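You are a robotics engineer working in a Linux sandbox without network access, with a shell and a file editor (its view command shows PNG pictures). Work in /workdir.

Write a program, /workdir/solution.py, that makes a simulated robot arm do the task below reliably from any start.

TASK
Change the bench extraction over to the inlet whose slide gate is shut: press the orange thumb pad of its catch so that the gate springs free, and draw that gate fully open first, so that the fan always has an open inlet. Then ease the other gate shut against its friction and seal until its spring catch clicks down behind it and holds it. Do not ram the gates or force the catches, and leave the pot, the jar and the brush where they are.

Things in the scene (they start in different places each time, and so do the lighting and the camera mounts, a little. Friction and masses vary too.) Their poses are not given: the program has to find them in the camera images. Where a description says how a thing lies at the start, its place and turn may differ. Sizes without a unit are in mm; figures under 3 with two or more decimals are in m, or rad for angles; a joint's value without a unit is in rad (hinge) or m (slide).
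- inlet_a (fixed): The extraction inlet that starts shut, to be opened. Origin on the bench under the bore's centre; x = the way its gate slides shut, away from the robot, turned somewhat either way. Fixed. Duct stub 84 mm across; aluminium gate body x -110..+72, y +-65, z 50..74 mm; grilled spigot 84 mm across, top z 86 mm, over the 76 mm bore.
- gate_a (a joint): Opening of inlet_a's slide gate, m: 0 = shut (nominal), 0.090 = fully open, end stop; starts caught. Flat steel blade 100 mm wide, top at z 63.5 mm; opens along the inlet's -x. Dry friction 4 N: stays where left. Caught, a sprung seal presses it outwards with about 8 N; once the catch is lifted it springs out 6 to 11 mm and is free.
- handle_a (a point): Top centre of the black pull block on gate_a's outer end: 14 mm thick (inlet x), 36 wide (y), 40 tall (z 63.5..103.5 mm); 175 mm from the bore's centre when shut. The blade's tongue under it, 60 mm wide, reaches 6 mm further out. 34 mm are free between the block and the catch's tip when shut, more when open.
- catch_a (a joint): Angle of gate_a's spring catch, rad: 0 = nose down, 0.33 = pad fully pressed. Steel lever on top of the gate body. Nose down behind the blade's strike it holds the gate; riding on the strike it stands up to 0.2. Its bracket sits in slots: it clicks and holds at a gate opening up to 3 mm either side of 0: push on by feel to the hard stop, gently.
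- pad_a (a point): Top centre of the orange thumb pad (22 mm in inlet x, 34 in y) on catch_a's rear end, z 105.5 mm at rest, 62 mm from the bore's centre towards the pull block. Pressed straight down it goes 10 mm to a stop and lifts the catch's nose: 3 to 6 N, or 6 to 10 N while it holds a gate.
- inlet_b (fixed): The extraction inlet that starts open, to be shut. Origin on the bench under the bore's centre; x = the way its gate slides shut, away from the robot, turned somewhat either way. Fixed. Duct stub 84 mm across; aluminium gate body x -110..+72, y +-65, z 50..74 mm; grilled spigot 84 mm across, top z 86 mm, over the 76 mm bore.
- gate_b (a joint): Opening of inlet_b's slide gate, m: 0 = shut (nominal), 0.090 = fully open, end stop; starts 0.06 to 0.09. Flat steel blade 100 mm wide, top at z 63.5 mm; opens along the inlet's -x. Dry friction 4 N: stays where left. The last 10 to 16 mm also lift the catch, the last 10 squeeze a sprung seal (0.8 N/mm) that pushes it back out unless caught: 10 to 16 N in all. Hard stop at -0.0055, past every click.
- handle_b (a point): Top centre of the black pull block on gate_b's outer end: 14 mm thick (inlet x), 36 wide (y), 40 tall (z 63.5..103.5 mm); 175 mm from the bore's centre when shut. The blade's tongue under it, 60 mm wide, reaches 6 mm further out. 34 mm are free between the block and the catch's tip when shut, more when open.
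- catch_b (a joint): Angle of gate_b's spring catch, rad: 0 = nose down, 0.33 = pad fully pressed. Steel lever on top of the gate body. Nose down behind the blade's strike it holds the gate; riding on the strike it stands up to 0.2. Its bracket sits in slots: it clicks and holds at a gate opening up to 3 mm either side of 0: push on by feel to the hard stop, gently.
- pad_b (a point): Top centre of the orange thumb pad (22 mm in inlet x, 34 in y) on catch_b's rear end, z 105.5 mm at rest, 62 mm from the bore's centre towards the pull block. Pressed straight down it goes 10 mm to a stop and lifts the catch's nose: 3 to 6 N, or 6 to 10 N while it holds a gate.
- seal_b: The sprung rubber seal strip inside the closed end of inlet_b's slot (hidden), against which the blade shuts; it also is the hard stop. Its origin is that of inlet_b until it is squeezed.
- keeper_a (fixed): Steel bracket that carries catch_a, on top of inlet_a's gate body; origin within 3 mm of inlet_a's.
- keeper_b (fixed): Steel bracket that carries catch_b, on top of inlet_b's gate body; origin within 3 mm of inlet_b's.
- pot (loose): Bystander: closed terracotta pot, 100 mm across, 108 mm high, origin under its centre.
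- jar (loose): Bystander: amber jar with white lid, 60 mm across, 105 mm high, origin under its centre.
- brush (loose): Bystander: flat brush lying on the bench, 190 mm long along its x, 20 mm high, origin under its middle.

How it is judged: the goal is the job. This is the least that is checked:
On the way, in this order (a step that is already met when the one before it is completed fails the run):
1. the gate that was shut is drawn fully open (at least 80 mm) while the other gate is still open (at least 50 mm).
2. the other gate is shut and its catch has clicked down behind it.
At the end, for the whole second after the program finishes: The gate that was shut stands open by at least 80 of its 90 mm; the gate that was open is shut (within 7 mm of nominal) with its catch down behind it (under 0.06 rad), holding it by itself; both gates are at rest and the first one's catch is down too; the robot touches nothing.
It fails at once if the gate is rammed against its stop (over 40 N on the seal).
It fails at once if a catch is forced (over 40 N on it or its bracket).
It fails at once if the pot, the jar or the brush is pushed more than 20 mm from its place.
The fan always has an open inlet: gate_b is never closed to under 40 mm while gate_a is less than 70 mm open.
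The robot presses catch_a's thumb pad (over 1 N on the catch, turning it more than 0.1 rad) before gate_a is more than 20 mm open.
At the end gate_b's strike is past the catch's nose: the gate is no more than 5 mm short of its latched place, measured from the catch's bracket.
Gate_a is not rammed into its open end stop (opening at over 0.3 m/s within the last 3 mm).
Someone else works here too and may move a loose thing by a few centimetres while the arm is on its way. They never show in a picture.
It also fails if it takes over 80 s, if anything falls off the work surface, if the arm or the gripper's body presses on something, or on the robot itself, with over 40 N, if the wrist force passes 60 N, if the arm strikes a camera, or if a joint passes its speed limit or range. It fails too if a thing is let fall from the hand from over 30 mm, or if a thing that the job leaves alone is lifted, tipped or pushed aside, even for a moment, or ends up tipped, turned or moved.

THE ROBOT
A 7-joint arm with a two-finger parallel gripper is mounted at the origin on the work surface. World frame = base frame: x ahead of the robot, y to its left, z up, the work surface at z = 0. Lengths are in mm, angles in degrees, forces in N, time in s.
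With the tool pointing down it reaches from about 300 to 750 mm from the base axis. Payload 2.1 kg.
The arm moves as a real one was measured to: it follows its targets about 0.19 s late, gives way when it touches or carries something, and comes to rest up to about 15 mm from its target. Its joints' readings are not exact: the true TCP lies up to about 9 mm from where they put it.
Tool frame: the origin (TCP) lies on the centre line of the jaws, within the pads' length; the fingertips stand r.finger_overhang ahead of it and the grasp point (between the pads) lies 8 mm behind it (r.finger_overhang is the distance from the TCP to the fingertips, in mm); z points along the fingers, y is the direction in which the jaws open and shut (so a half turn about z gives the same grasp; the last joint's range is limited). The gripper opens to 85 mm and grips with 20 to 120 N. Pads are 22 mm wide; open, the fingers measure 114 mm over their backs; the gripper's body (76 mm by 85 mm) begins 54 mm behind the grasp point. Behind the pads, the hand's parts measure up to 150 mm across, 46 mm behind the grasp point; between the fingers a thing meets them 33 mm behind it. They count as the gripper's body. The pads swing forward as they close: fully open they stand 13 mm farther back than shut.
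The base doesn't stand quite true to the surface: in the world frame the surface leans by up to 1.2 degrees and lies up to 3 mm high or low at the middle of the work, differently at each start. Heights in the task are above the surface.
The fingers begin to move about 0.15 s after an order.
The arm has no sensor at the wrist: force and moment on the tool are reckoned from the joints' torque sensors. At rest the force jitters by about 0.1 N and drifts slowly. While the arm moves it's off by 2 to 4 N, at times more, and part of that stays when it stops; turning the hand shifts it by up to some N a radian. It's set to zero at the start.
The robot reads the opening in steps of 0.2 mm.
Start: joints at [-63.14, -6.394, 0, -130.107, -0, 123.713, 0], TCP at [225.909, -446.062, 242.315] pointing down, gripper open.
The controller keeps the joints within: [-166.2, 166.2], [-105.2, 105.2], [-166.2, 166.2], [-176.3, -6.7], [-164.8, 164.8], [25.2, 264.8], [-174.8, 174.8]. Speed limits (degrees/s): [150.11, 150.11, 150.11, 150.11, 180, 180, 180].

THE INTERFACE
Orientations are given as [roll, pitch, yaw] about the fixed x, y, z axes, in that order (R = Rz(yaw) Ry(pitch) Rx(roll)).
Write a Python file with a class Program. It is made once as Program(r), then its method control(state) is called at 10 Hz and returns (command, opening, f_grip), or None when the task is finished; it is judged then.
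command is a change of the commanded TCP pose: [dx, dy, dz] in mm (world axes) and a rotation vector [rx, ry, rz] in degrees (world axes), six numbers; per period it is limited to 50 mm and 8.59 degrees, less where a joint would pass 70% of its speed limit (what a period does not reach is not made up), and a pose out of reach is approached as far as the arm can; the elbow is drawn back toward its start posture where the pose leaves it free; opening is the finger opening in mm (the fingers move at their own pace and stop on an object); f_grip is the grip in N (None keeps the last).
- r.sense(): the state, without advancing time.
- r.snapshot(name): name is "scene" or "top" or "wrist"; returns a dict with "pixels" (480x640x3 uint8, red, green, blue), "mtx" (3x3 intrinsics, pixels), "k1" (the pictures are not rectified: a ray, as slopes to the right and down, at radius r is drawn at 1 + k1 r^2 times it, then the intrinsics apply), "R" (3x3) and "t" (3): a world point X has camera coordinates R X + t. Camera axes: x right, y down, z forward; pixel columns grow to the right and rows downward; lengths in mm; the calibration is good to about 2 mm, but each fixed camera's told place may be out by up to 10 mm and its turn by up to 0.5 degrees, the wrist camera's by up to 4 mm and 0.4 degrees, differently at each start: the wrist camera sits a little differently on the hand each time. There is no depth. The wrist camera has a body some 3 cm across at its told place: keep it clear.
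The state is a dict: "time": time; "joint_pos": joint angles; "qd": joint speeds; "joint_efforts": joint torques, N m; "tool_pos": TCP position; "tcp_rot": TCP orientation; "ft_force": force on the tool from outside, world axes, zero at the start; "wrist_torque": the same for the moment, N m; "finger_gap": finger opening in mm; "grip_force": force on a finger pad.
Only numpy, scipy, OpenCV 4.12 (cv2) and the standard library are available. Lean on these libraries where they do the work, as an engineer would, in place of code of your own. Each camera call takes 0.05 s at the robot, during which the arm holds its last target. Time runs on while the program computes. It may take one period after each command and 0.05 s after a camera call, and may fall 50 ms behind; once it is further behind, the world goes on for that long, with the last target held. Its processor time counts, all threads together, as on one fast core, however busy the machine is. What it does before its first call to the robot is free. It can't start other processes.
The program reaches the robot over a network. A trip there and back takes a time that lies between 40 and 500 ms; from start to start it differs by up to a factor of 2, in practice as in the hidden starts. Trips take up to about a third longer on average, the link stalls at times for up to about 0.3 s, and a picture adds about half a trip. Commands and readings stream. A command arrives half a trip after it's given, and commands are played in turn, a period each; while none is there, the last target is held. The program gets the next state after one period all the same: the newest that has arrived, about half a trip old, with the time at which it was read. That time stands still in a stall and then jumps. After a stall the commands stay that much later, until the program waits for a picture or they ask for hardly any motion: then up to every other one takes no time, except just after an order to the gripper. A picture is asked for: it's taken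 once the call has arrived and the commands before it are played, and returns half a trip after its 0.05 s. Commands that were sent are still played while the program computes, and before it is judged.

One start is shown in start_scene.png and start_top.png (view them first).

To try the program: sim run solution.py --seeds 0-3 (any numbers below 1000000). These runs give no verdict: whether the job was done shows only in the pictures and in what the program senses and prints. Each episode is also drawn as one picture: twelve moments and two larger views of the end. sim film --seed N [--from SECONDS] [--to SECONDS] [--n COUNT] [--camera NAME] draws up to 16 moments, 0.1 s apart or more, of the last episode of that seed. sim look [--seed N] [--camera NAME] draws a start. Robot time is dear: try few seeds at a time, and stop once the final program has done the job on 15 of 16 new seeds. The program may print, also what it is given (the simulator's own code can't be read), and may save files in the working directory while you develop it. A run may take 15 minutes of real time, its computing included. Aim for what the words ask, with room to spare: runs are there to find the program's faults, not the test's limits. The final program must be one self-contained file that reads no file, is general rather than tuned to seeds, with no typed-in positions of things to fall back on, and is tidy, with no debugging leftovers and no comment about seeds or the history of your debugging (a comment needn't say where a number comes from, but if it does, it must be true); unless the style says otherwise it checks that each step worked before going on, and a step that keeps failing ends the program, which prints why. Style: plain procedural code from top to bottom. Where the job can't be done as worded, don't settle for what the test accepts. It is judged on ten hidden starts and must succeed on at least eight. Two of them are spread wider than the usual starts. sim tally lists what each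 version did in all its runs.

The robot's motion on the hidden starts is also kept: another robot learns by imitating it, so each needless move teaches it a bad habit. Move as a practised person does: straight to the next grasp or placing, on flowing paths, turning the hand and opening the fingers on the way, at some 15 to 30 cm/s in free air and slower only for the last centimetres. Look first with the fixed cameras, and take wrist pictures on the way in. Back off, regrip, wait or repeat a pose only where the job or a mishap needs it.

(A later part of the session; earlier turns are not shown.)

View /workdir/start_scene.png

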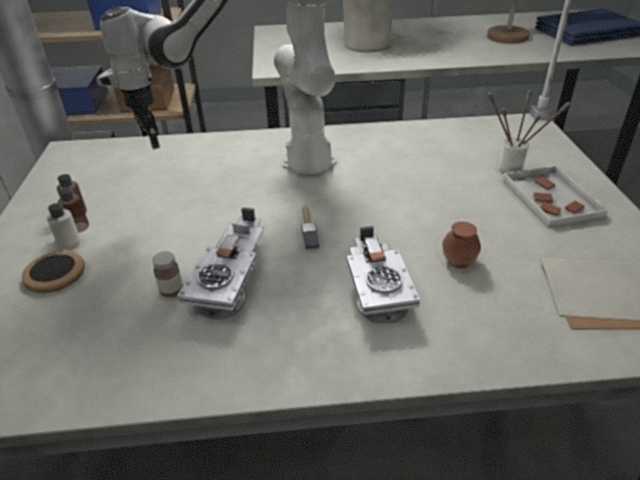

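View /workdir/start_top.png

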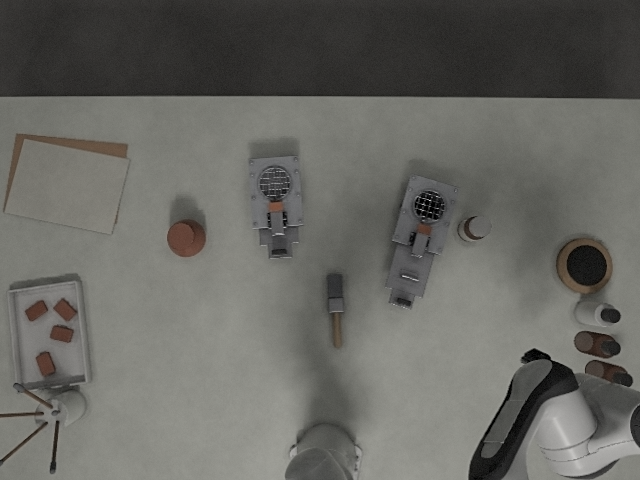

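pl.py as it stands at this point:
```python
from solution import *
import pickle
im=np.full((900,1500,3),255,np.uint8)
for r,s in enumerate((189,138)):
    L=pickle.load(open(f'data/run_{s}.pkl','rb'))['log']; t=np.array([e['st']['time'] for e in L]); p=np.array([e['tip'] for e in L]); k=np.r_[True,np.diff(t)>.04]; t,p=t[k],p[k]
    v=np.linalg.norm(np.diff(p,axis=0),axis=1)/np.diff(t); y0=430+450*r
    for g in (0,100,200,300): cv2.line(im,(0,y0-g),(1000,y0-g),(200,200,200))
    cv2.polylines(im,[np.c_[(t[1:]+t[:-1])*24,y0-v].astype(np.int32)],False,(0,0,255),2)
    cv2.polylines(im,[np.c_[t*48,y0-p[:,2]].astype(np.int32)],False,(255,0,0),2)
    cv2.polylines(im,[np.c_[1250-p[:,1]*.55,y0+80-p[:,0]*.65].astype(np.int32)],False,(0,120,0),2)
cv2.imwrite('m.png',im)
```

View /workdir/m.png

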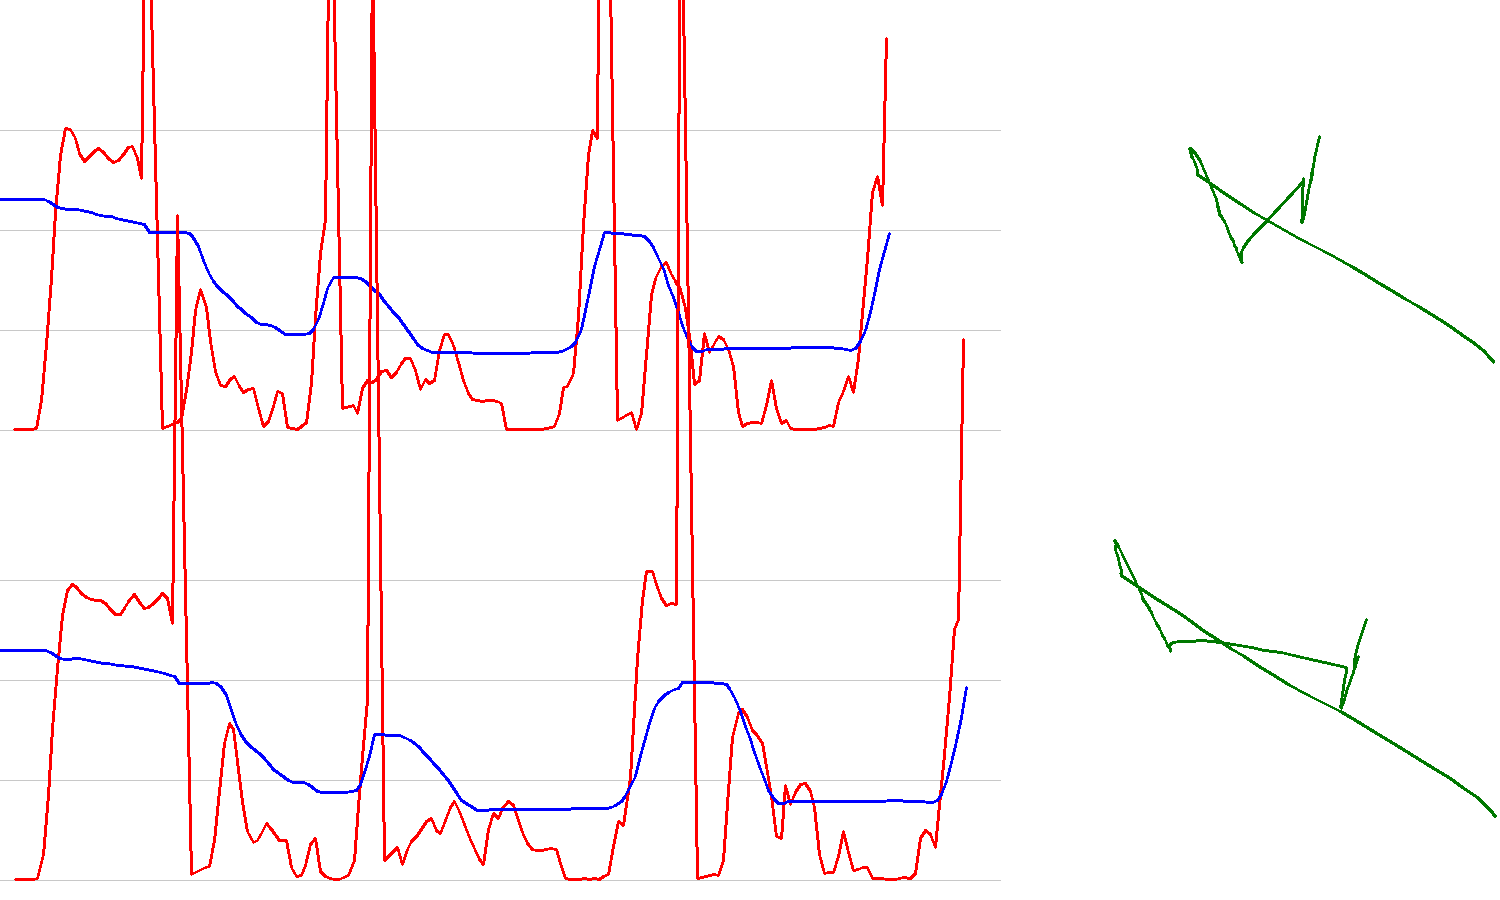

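```bash
cd /workdir; sim run solution.py --seeds 5000-5007 | tee fa.txt | grep -v "drawn, pic"
```

```text
seed 5000: ran (20.15 s, 0.23 s of it while the program computed)
  peaks (forces smoothed over 0.04 s; joint_speed as a share of its limit): {'wrist_N': 24.44, 'joint_speed': 0.27}
  printed:
    Pad pressed: the gate stands 10.5 mm out of its catch.
    The gate is open by 90 mm.
    The other gate is shut and latched, 1.1 mm from its catch.
seed 5001: ran (20.65 s, 0.21 s of it while the program computed)
  peaks (forces smoothed over 0.04 s; joint_speed as a share of its limit): {'wrist_N': 25.84, 'joint_speed': 0.25}
  printed:
    Pad pressed: the gate stands 10.7 mm out of its catch.
    The gate is open by 91 mm.
    The other gate is shut and latched, 0.6 mm from its catch.
seed 5002: ran (23.08 s, 0.24 s of it while the program computed)
  peaks (forces smoothed over 0.04 s; joint_speed as a share of its limit): {'wrist_N': 22.34, 'joint_speed': 0.26}
  printed:
    Pad pressed: the gate stands 10.9 mm out of its catch.
    The gate is open by 93 mm.
    The other gate is shut and latched, 0.8 mm from its catch.
seed 5003: ran (20.11 s, 0.14 s of it while the program computed)
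  peaks (forces smoothed over 0.04 s; joint_speed as a share of its limit): {'wrist_N': 25.66, 'joint_speed': 0.25}
  printed:
    Pad pressed: the gate stands 11.3 mm out of its catch.
    The gate is open by 93 mm.
    The other gate is shut and latched, 1.9 mm from its catch.
seed 5004: ran (19.57 s, 0.15 s of it while the program computed)
  peaks (forces smoothed over 0.04 s; joint_speed as a share of its limit): {'wrist_N': 24.19, 'joint_speed': 0.26}
  printed:
    Pad pressed: the gate stands 6.1 mm out of its catch.
    The gate is open by 91 mm.
    The other gate is shut and latched, 0.2 mm from its catch.
seed 5005: ran (20.6 s, 0.24 s of it while the program computed)
  peaks (forces smoothed over 0.04 s; joint_speed as a share of its limit): {'wrist_N': 23.82, 'joint_speed': 0.27}
  printed:
    Pad pressed: the gate stands 10.6 mm out of its catch.
    The gate is open by 90 mm.
    The other gate is shut and latched, 0.6 mm from its catch.
seed 5006: ran (22.51 s, 0.21 s of it while the program computed)
  peaks (forces smoothed over 0.04 s; joint_speed as a share of its limit): {'wrist_N': 25.16, 'joint_speed': 0.27}
  printed:
    Pad pressed: the gate stands 6.5 mm out of its catch.
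    The gate is open by 91 mm.
    The other gate is shut and latched, 0.3 mm from its catch.
seed 5007: ran (19.66 s, 0.28 s of it while the program computed)
  peaks (forces smoothed over 0.04 s; joint_speed as a share of its limit): {'wrist_N': 24.08, 'joint_speed': 0.25}
  printed:
    Pad pressed: the gate stands 11.0 mm out of its catch.
    The gate is open by 90 mm.
    The other gate is shut and latched, 0.4 mm from its catch.
8 run
```

```bash
cd /workdir; sim run solution.py --seeds 5008-5015 | tee fb.txt | grep -v "drawn, pic"; python3 - <<'E'
import re,cv2,numpy as np
fs=re.findall(r'seed (\d+) drawn, picture: (\S+)',open('fa.txt').read()+open('fb.txt').read()); print(len(fs))
T=[]
for s,f in fs:
    im=cv2.imread(f); t=np.hstack([im[730:1125,130:440],im[730:1125,680:1080]]); cv2.putText(t,s,(5,25),0,.8,(0,255,255),2); T.append(t)
for n,k in (('m.png',0),('z.png',8)): cv2.imwrite(n,np.vstack([np.hstack(T[i:i+2]) for i in range(k,k+8,2)]))
E
```

View /workdir/m.png

View /workdir/z.png

```text
seed 5008: ran (19.9 s, 0.15 s of it while the program computed)
  peaks (forces smoothed over 0.04 s; joint_speed as a share of its limit): {'wrist_N': 23.26, 'joint_speed': 0.26}
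  printed:
    Pad pressed: the gate stands 10.6 mm out of its catch.
    The gate is open by 91 mm.
    The other gate is shut and latched, 0.9 mm from its catch.
seed 5009: ran (20.25 s, 0.23 s of it while the program computed)
  peaks (forces smoothed over 0.04 s; joint_speed as a share of its limit): {'wrist_N': 24.38, 'joint_speed': 0.25}
  printed:
    Pad pressed: the gate stands 8.4 mm out of its catch.
    The gate is open by 89 mm.
    The other gate is shut and latched, -0.9 mm from its catch.
seed 5010: ran (19.18 s, 0.23 s of it while the program computed)
  peaks (forces smoothed over 0.04 s; joint_speed as a share of its limit): {'wrist_N': 20.9, 'joint_speed': 0.29}
  printed:
    Pad pressed: the gate stands 6.7 mm out of its catch.
    The gate is open by 90 mm.
    The other gate is shut and latched, 0.4 mm from its catch.
seed 5011: ran (22.34 s, 0.23 s of it while the program computed)
  peaks (forces smoothed over 0.04 s; joint_speed as a share of its limit): {'wrist_N': 23.62, 'joint_speed': 0.25}
  printed:
    Pad pressed: the gate stands 15.0 mm out of its catch.
    The gate is open by 94 mm.
    The other gate is shut and latched, 1.3 mm from its catch.
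seed 5012: ran (20.77 s, 0.17 s of it while the program computed)
  peaks (forces smoothed over 0.04 s; joint_speed as a share of its limit): {'wrist_N': 24.86, 'joint_speed': 0.26}
  printed:
    Pad pressed: the gate stands 5.8 mm out of its catch.
    The gate is open by 91 mm.
    The other gate is shut and latched, -0.9 mm from its catch.
seed 5013: ran (21.26 s, 0.15 s of it while the program computed)
  peaks (forces smoothed over 0.04 s; joint_speed as a share of its limit): {'wrist_N': 23.25, 'joint_speed': 0.26}
  printed:
    Pad pressed: the gate stands 7.3 mm out of its catch.
    The gate is open by 92 mm.
    The other gate is shut and latched, 1.3 mm from its catch.
seed 5014: ran (21.05 s, 0.28 s of it while the program computed)
  peaks (forces smoothed over 0.04 s; joint_speed as a share of its limit): {'wrist_N': 26.1, 'joint_speed': 0.23}
  printed:
    Pad pressed: the gate stands 10.5 mm out of its catch.
    The gate is open by 91 mm.
    The other gate is shut and latched, 0.1 mm from its catch.
seed 5015: ran (19.91 s, 0.18 s of it while the program computed)
  peaks (forces smoothed over 0.04 s; joint_speed as a share of its limit): {'wrist_N': 25.53, 'joint_speed': 0.26}
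  printed:
    Pad pressed: the gate stands 7.6 mm out of its catch.
    The gate is open by 92 mm.
    The other gate is shut and latched, 0.6 mm from its catch.
8 run
16
```

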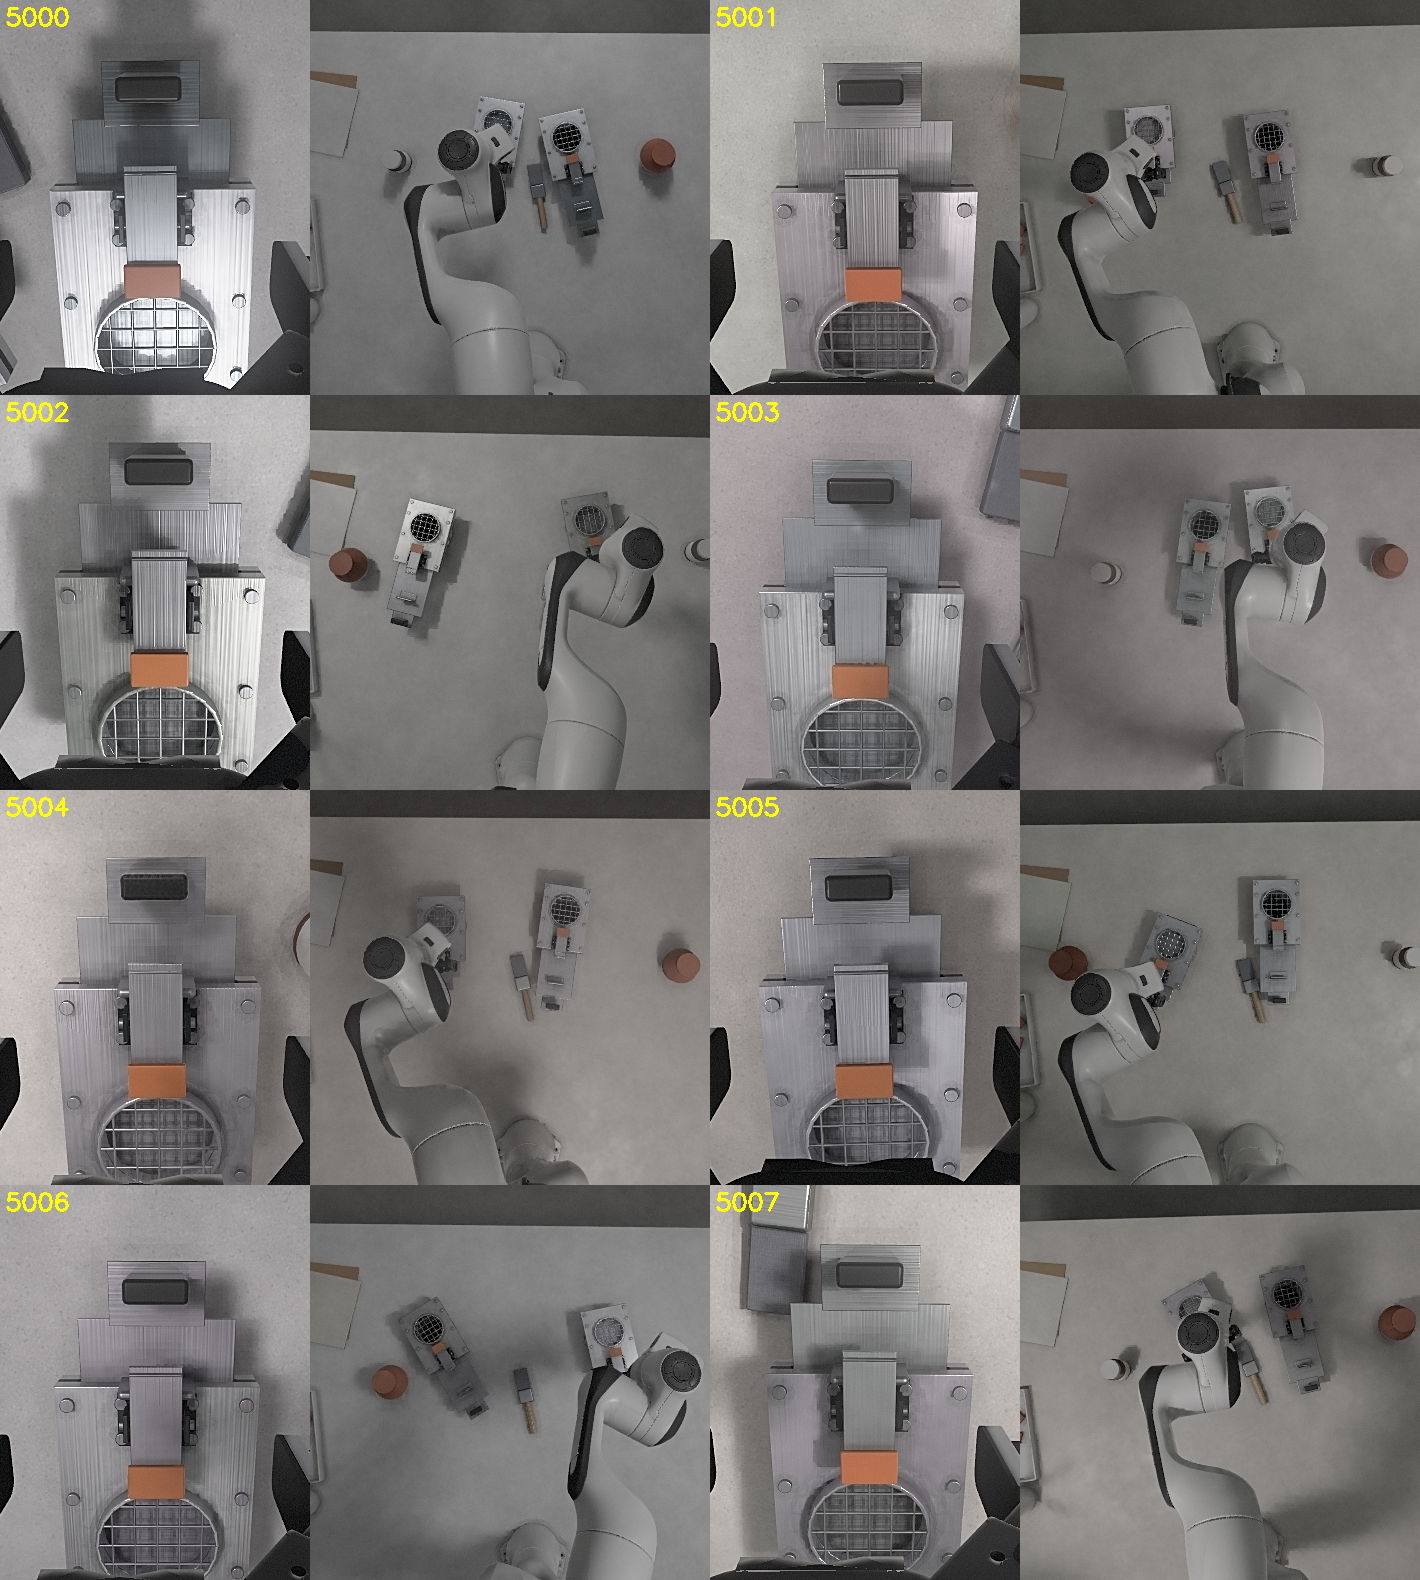

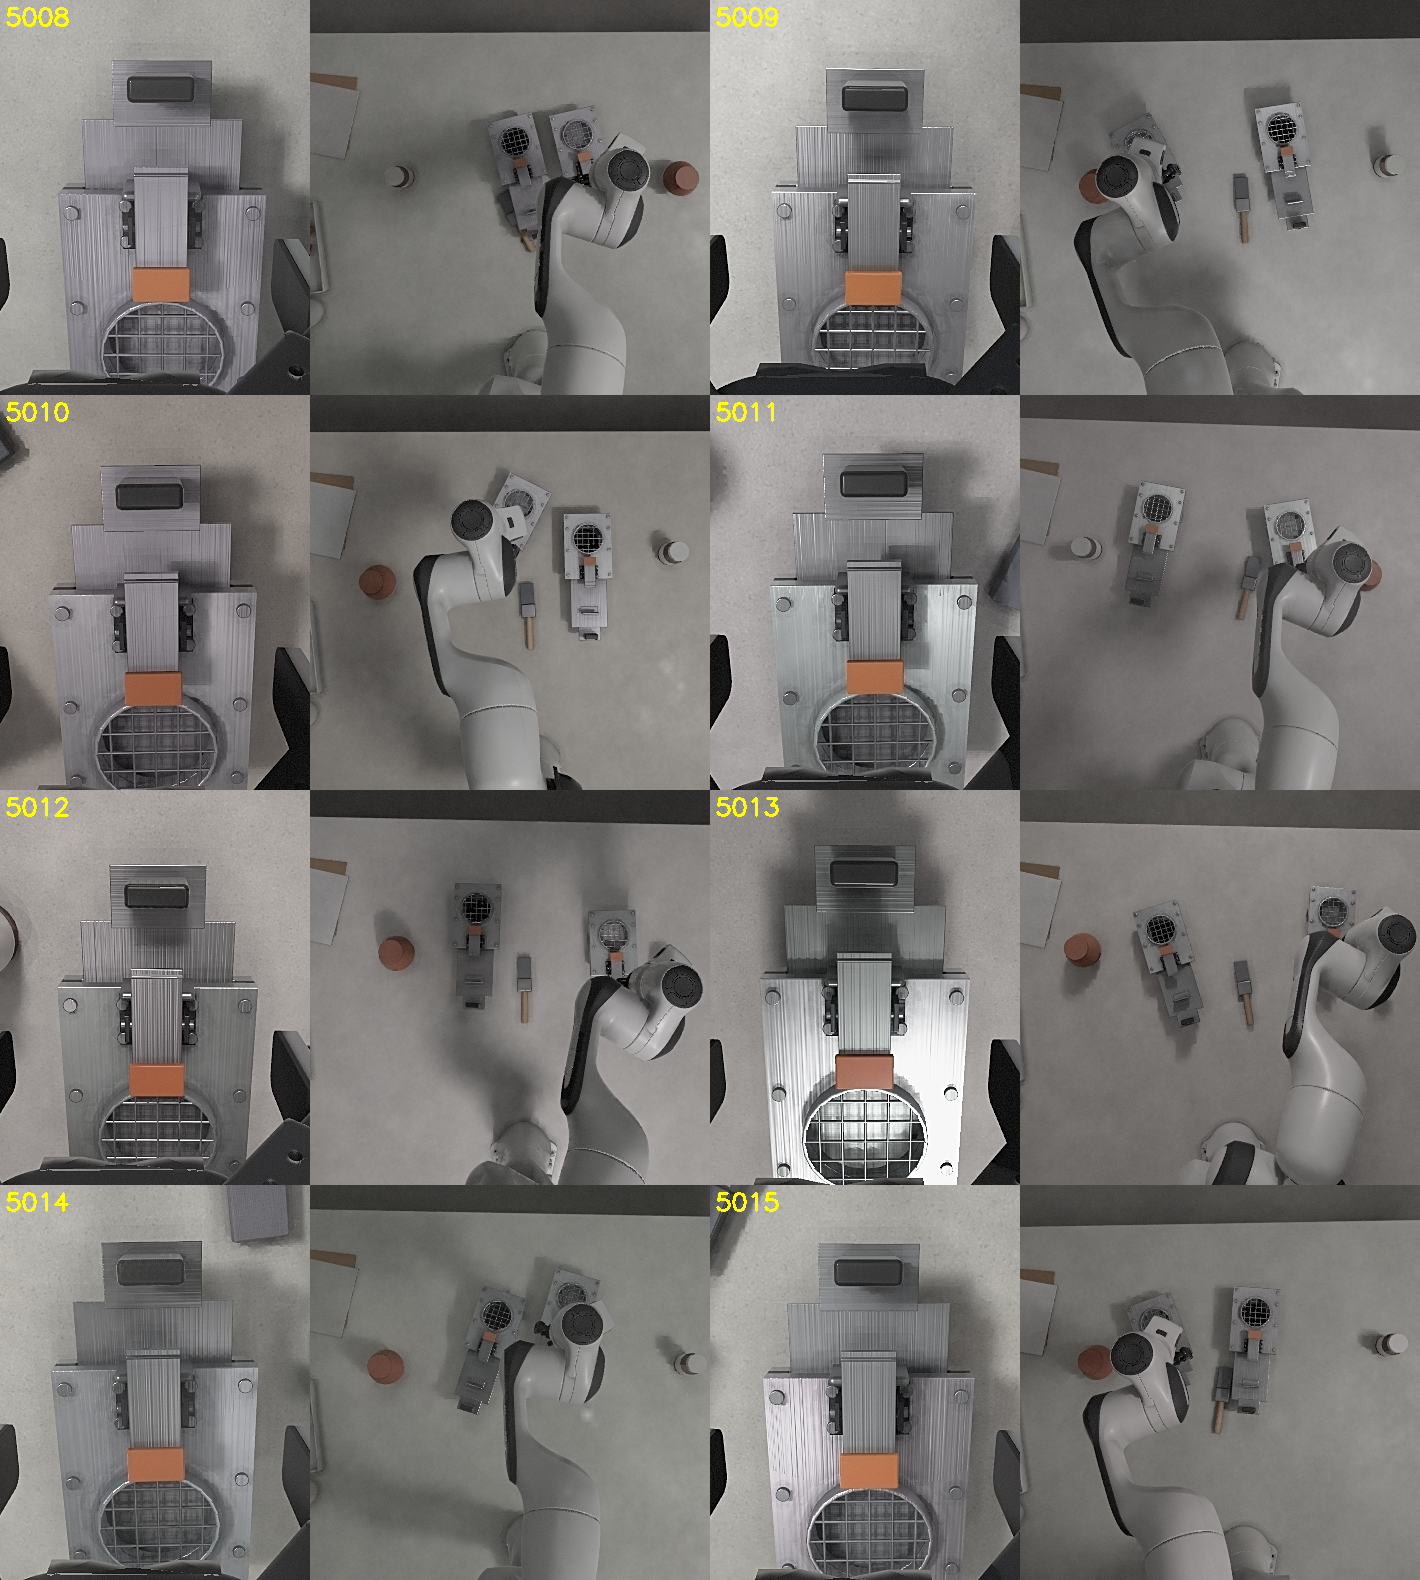

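```bash
cd /workdir; python3 - <<'E'
from solution import *
import pickle
for s in (6,7,8,9,216,204,189,138,20):
    L=pickle.load(open(f'data/run_{s}.pkl','rb')); A,_=find_inlets(L['pics'][0][1]); ax=axes_of(A); g,t=sample_edges(gate_edges(0),5); o=[]
    for c,r in ((L['pics'][0][1],np.arange(-10,12,.5)),(L['end'],np.arange(60,105,.5))):
        sh,sc=best_shift(c,gradients(c,1.),A[:3]+g@ax,t@ax,grid(-ax[:1],r)); o.append((-sh@ax[0],sc))
    print(s,'travel of gate A seen from above: %.1f (score %.2f)'%(o[1][0]-o[0][0],o[1][1]))
E
sim tally; sed -n 1,50p solution.py; grep -n -i "debug\|seed\|open(\|pickle" solution.py; rm -f dev.py f1.py f2.py
```

```text
6 travel of gate A seen from above: 89.0 (score 0.53)
7 travel of gate A seen from above: 89.0 (score 0.74)
8 travel of gate A seen from above: 89.0 (score 0.65)
9 travel of gate A seen from above: 89.5 (score 0.65)
216 travel of gate A seen from above: 89.0 (score 0.66)
204 travel of gate A seen from above: 89.5 (score 0.57)
189 travel of gate A seen from above: 60.5 (score 0.27)
138 travel of gate A seen from above: 87.5 (score 0.79)
20 travel of gate A seen from above: 89.0 (score 0.60)
version 1, grab.py: 2 runs, on seeds 1-2; peak wrist force 0 N, highest fall 0 mm, largest shift of a thing to be left alone 0 mm
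version 2, grab.py: 12 runs, on seeds 1-12; peak wrist force 0 N, highest fall 0 mm, largest shift of a thing to be left alone 0 mm
version 3, ex1.py: 1 runs, on seeds 1; peak wrist force 1 N, highest fall 0 mm, largest shift of a thing to be left alone 0 mm
version 4, dev.py: 1 runs, on seeds 1; peak wrist force 32 N, highest fall 0 mm, largest shift of a thing to be left alone 0 mm
version 5, dev.py: 4 runs, on seeds 2-5; peak wrist force 28 N, highest fall 0 mm, largest shift of a thing to be left alone 0 mm
version 6, dev.py: 4 runs, on seeds 6-9; peak wrist force 26 N, highest fall 0 mm, largest shift of a thing to be left alone 0 mm
version 7, dev.py: 4 runs, on seeds 138,189,204,216; peak wrist force 26 N, highest fall 0 mm, largest shift of a thing to be left alone 0 mm
version 8, dev.py: 1 runs, on seeds 20; peak wrist force 28 N, highest fall 0 mm, largest shift of a thing to be left alone 0 mm
version 9, dev.py: 1 runs, on seeds 21; peak wrist force 3 N, highest fall 0 mm, largest shift of a thing to be left alone 0 mm
version 10, solution.py as it stands: 16 runs, on seeds 5000-5015; peak wrist force 26 N, highest fall 0 mm, largest shift of a thing to be left alone 0 mm
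"""Change the bench extraction over from the open inlet to the shut one.

The shut fingertips do all the work: they press the catch's thumb pad, hook behind the freed
gate's pull block and draw it open, then push the other gate home until it has latched.
Lengths are in mm, forces in N, times in s; angles are in rad unless they go to the robot.
"""
from itertools import permutations, product
from types import SimpleNamespace

import cv2
import numpy as np
from scipy.optimize import least_squares
from scipy.spatial.transform import Rotation

# An inlet in its own frame, with the gate shut.
PAD = np.array([-62.0, 0.0, 105.5])
PAD_TRAVEL = 10.0
BLOCK_OUTER, BLOCK_INNER, BLOCK_TOP = -182.0, -168.0, 103.5
BLADE_TOP, BODY_TOP = 63.5, 74.0
SHOULDER = -152.0  # where the blade narrows to its tongue
FULLY_OPEN, HARD_STOP = 90.0, -5.5
SPRING_OUT = 8.5  # how far a freed gate typically springs
WIDE_OPEN = 84.0  # a gate open by more than this counts as fully open
LATCHED = 4.0  # a gate open by less than this is held by its catch

# An inlet's pose is a vector: origin, heading, gate opening, and the bench's lean about the
# inlet's x and y. The origin is reckoned from the thumb pad, so a latched gate's opening is 0.
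YAW, OPENING, ROLL, PITCH = 3, 4, 5, 6

# The hand. Heights are those of the fingertips above the bench.
FINGER_HALF = 11.0
OPEN, SHUT, GRIP = 85.0, 0.0, 60.0
SLIDE_HEIGHT, HOVER_HEIGHT, SINK_HEIGHT, LOOK_HEIGHT = 84.0, 118.0, 155.0, 200.0
RUN_UP = 16.0  # room left outside the pull block when coming down to push it
HOOK_GAP = 20.0  # from the pull block to the middle of the gap behind it

SHORTFALL = 4.5  # how far the sinking arm stays inside its target, towards its base
PERIOD = 0.1
FREE_SPEED, SLIDE_SPEED, SINK_SPEED, ACCELERATION = 280.0, 110.0, 60.0, 600.0
TURN_SPEED = 1.25
PRESS_FORCE, DRAW_FORCE, PUSH_FORCE = 12.0, 10.0, 20.0
TRIES = 3

# How far off a pose may be (mm, degrees), by the camera that it came from.
FROM_TOP, FROM_WRIST = (48, 4), (12, 1)


class StepFailed(Exception):
    """A step of the job did not work; the message says why."""
```

```bash
cd /workdir; python3 - <<'E'
import pickle,cv2,numpy as np
L=pickle.load(open('data/run_189.pkl','rb'))
cv2.imwrite('m.png',np.hstack([cv2.resize(c['pixels'][100:380,170:470,::-1],None,fx=3,fy=3,interpolation=cv2.INTER_CUBIC) for c in (L['pics'][0][1],L['end'])]))
E
```

View /workdir/m.png

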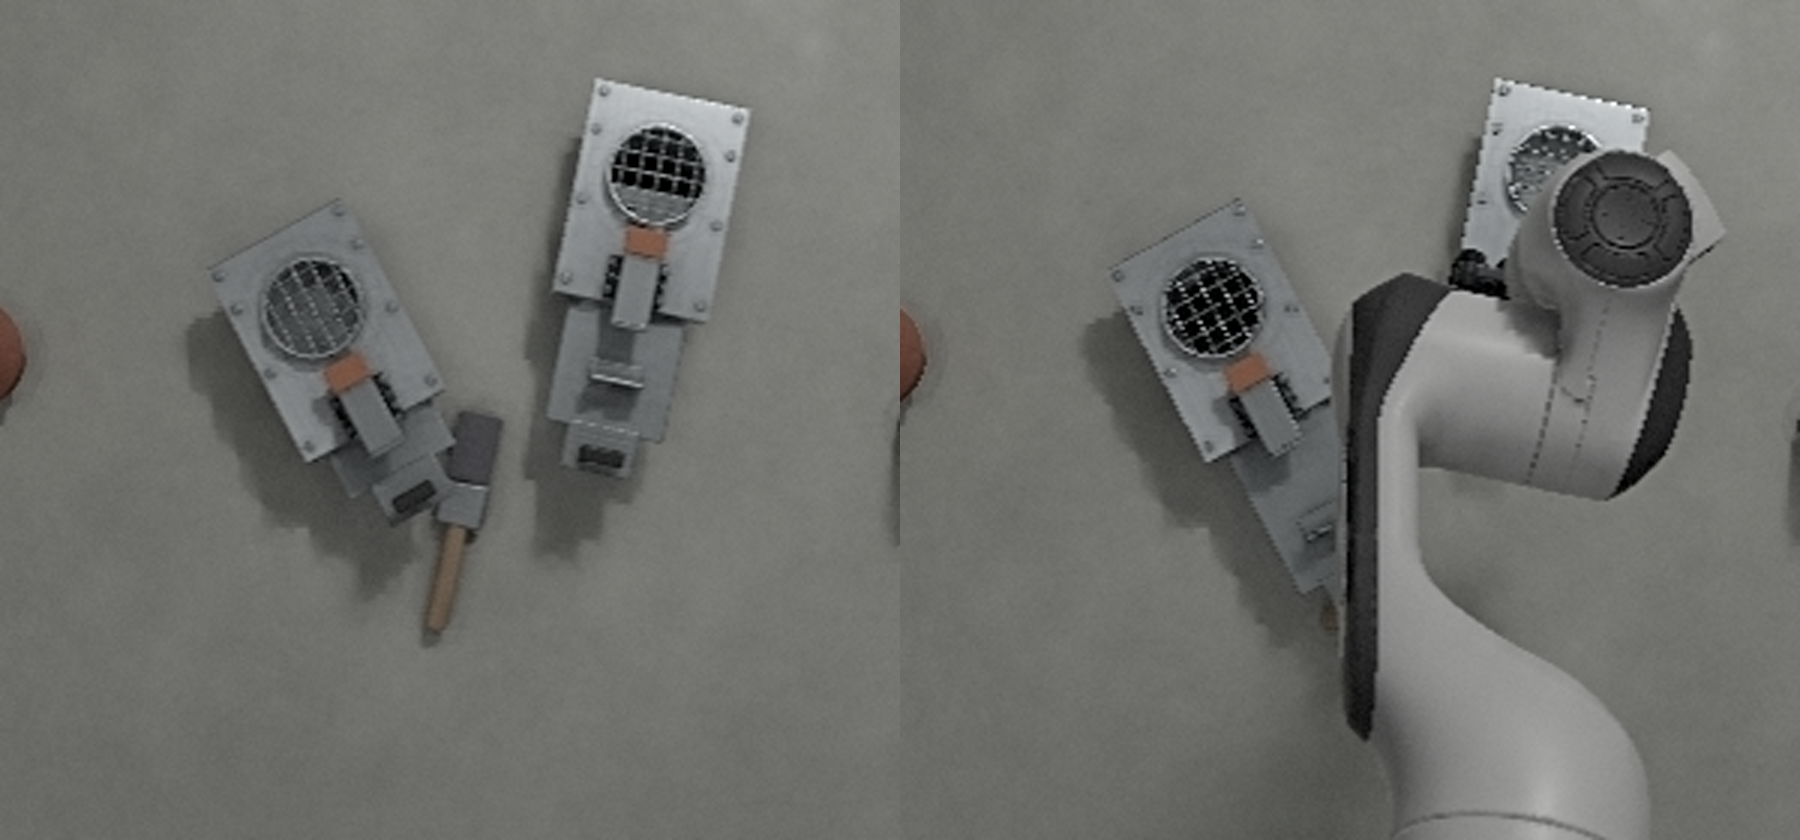

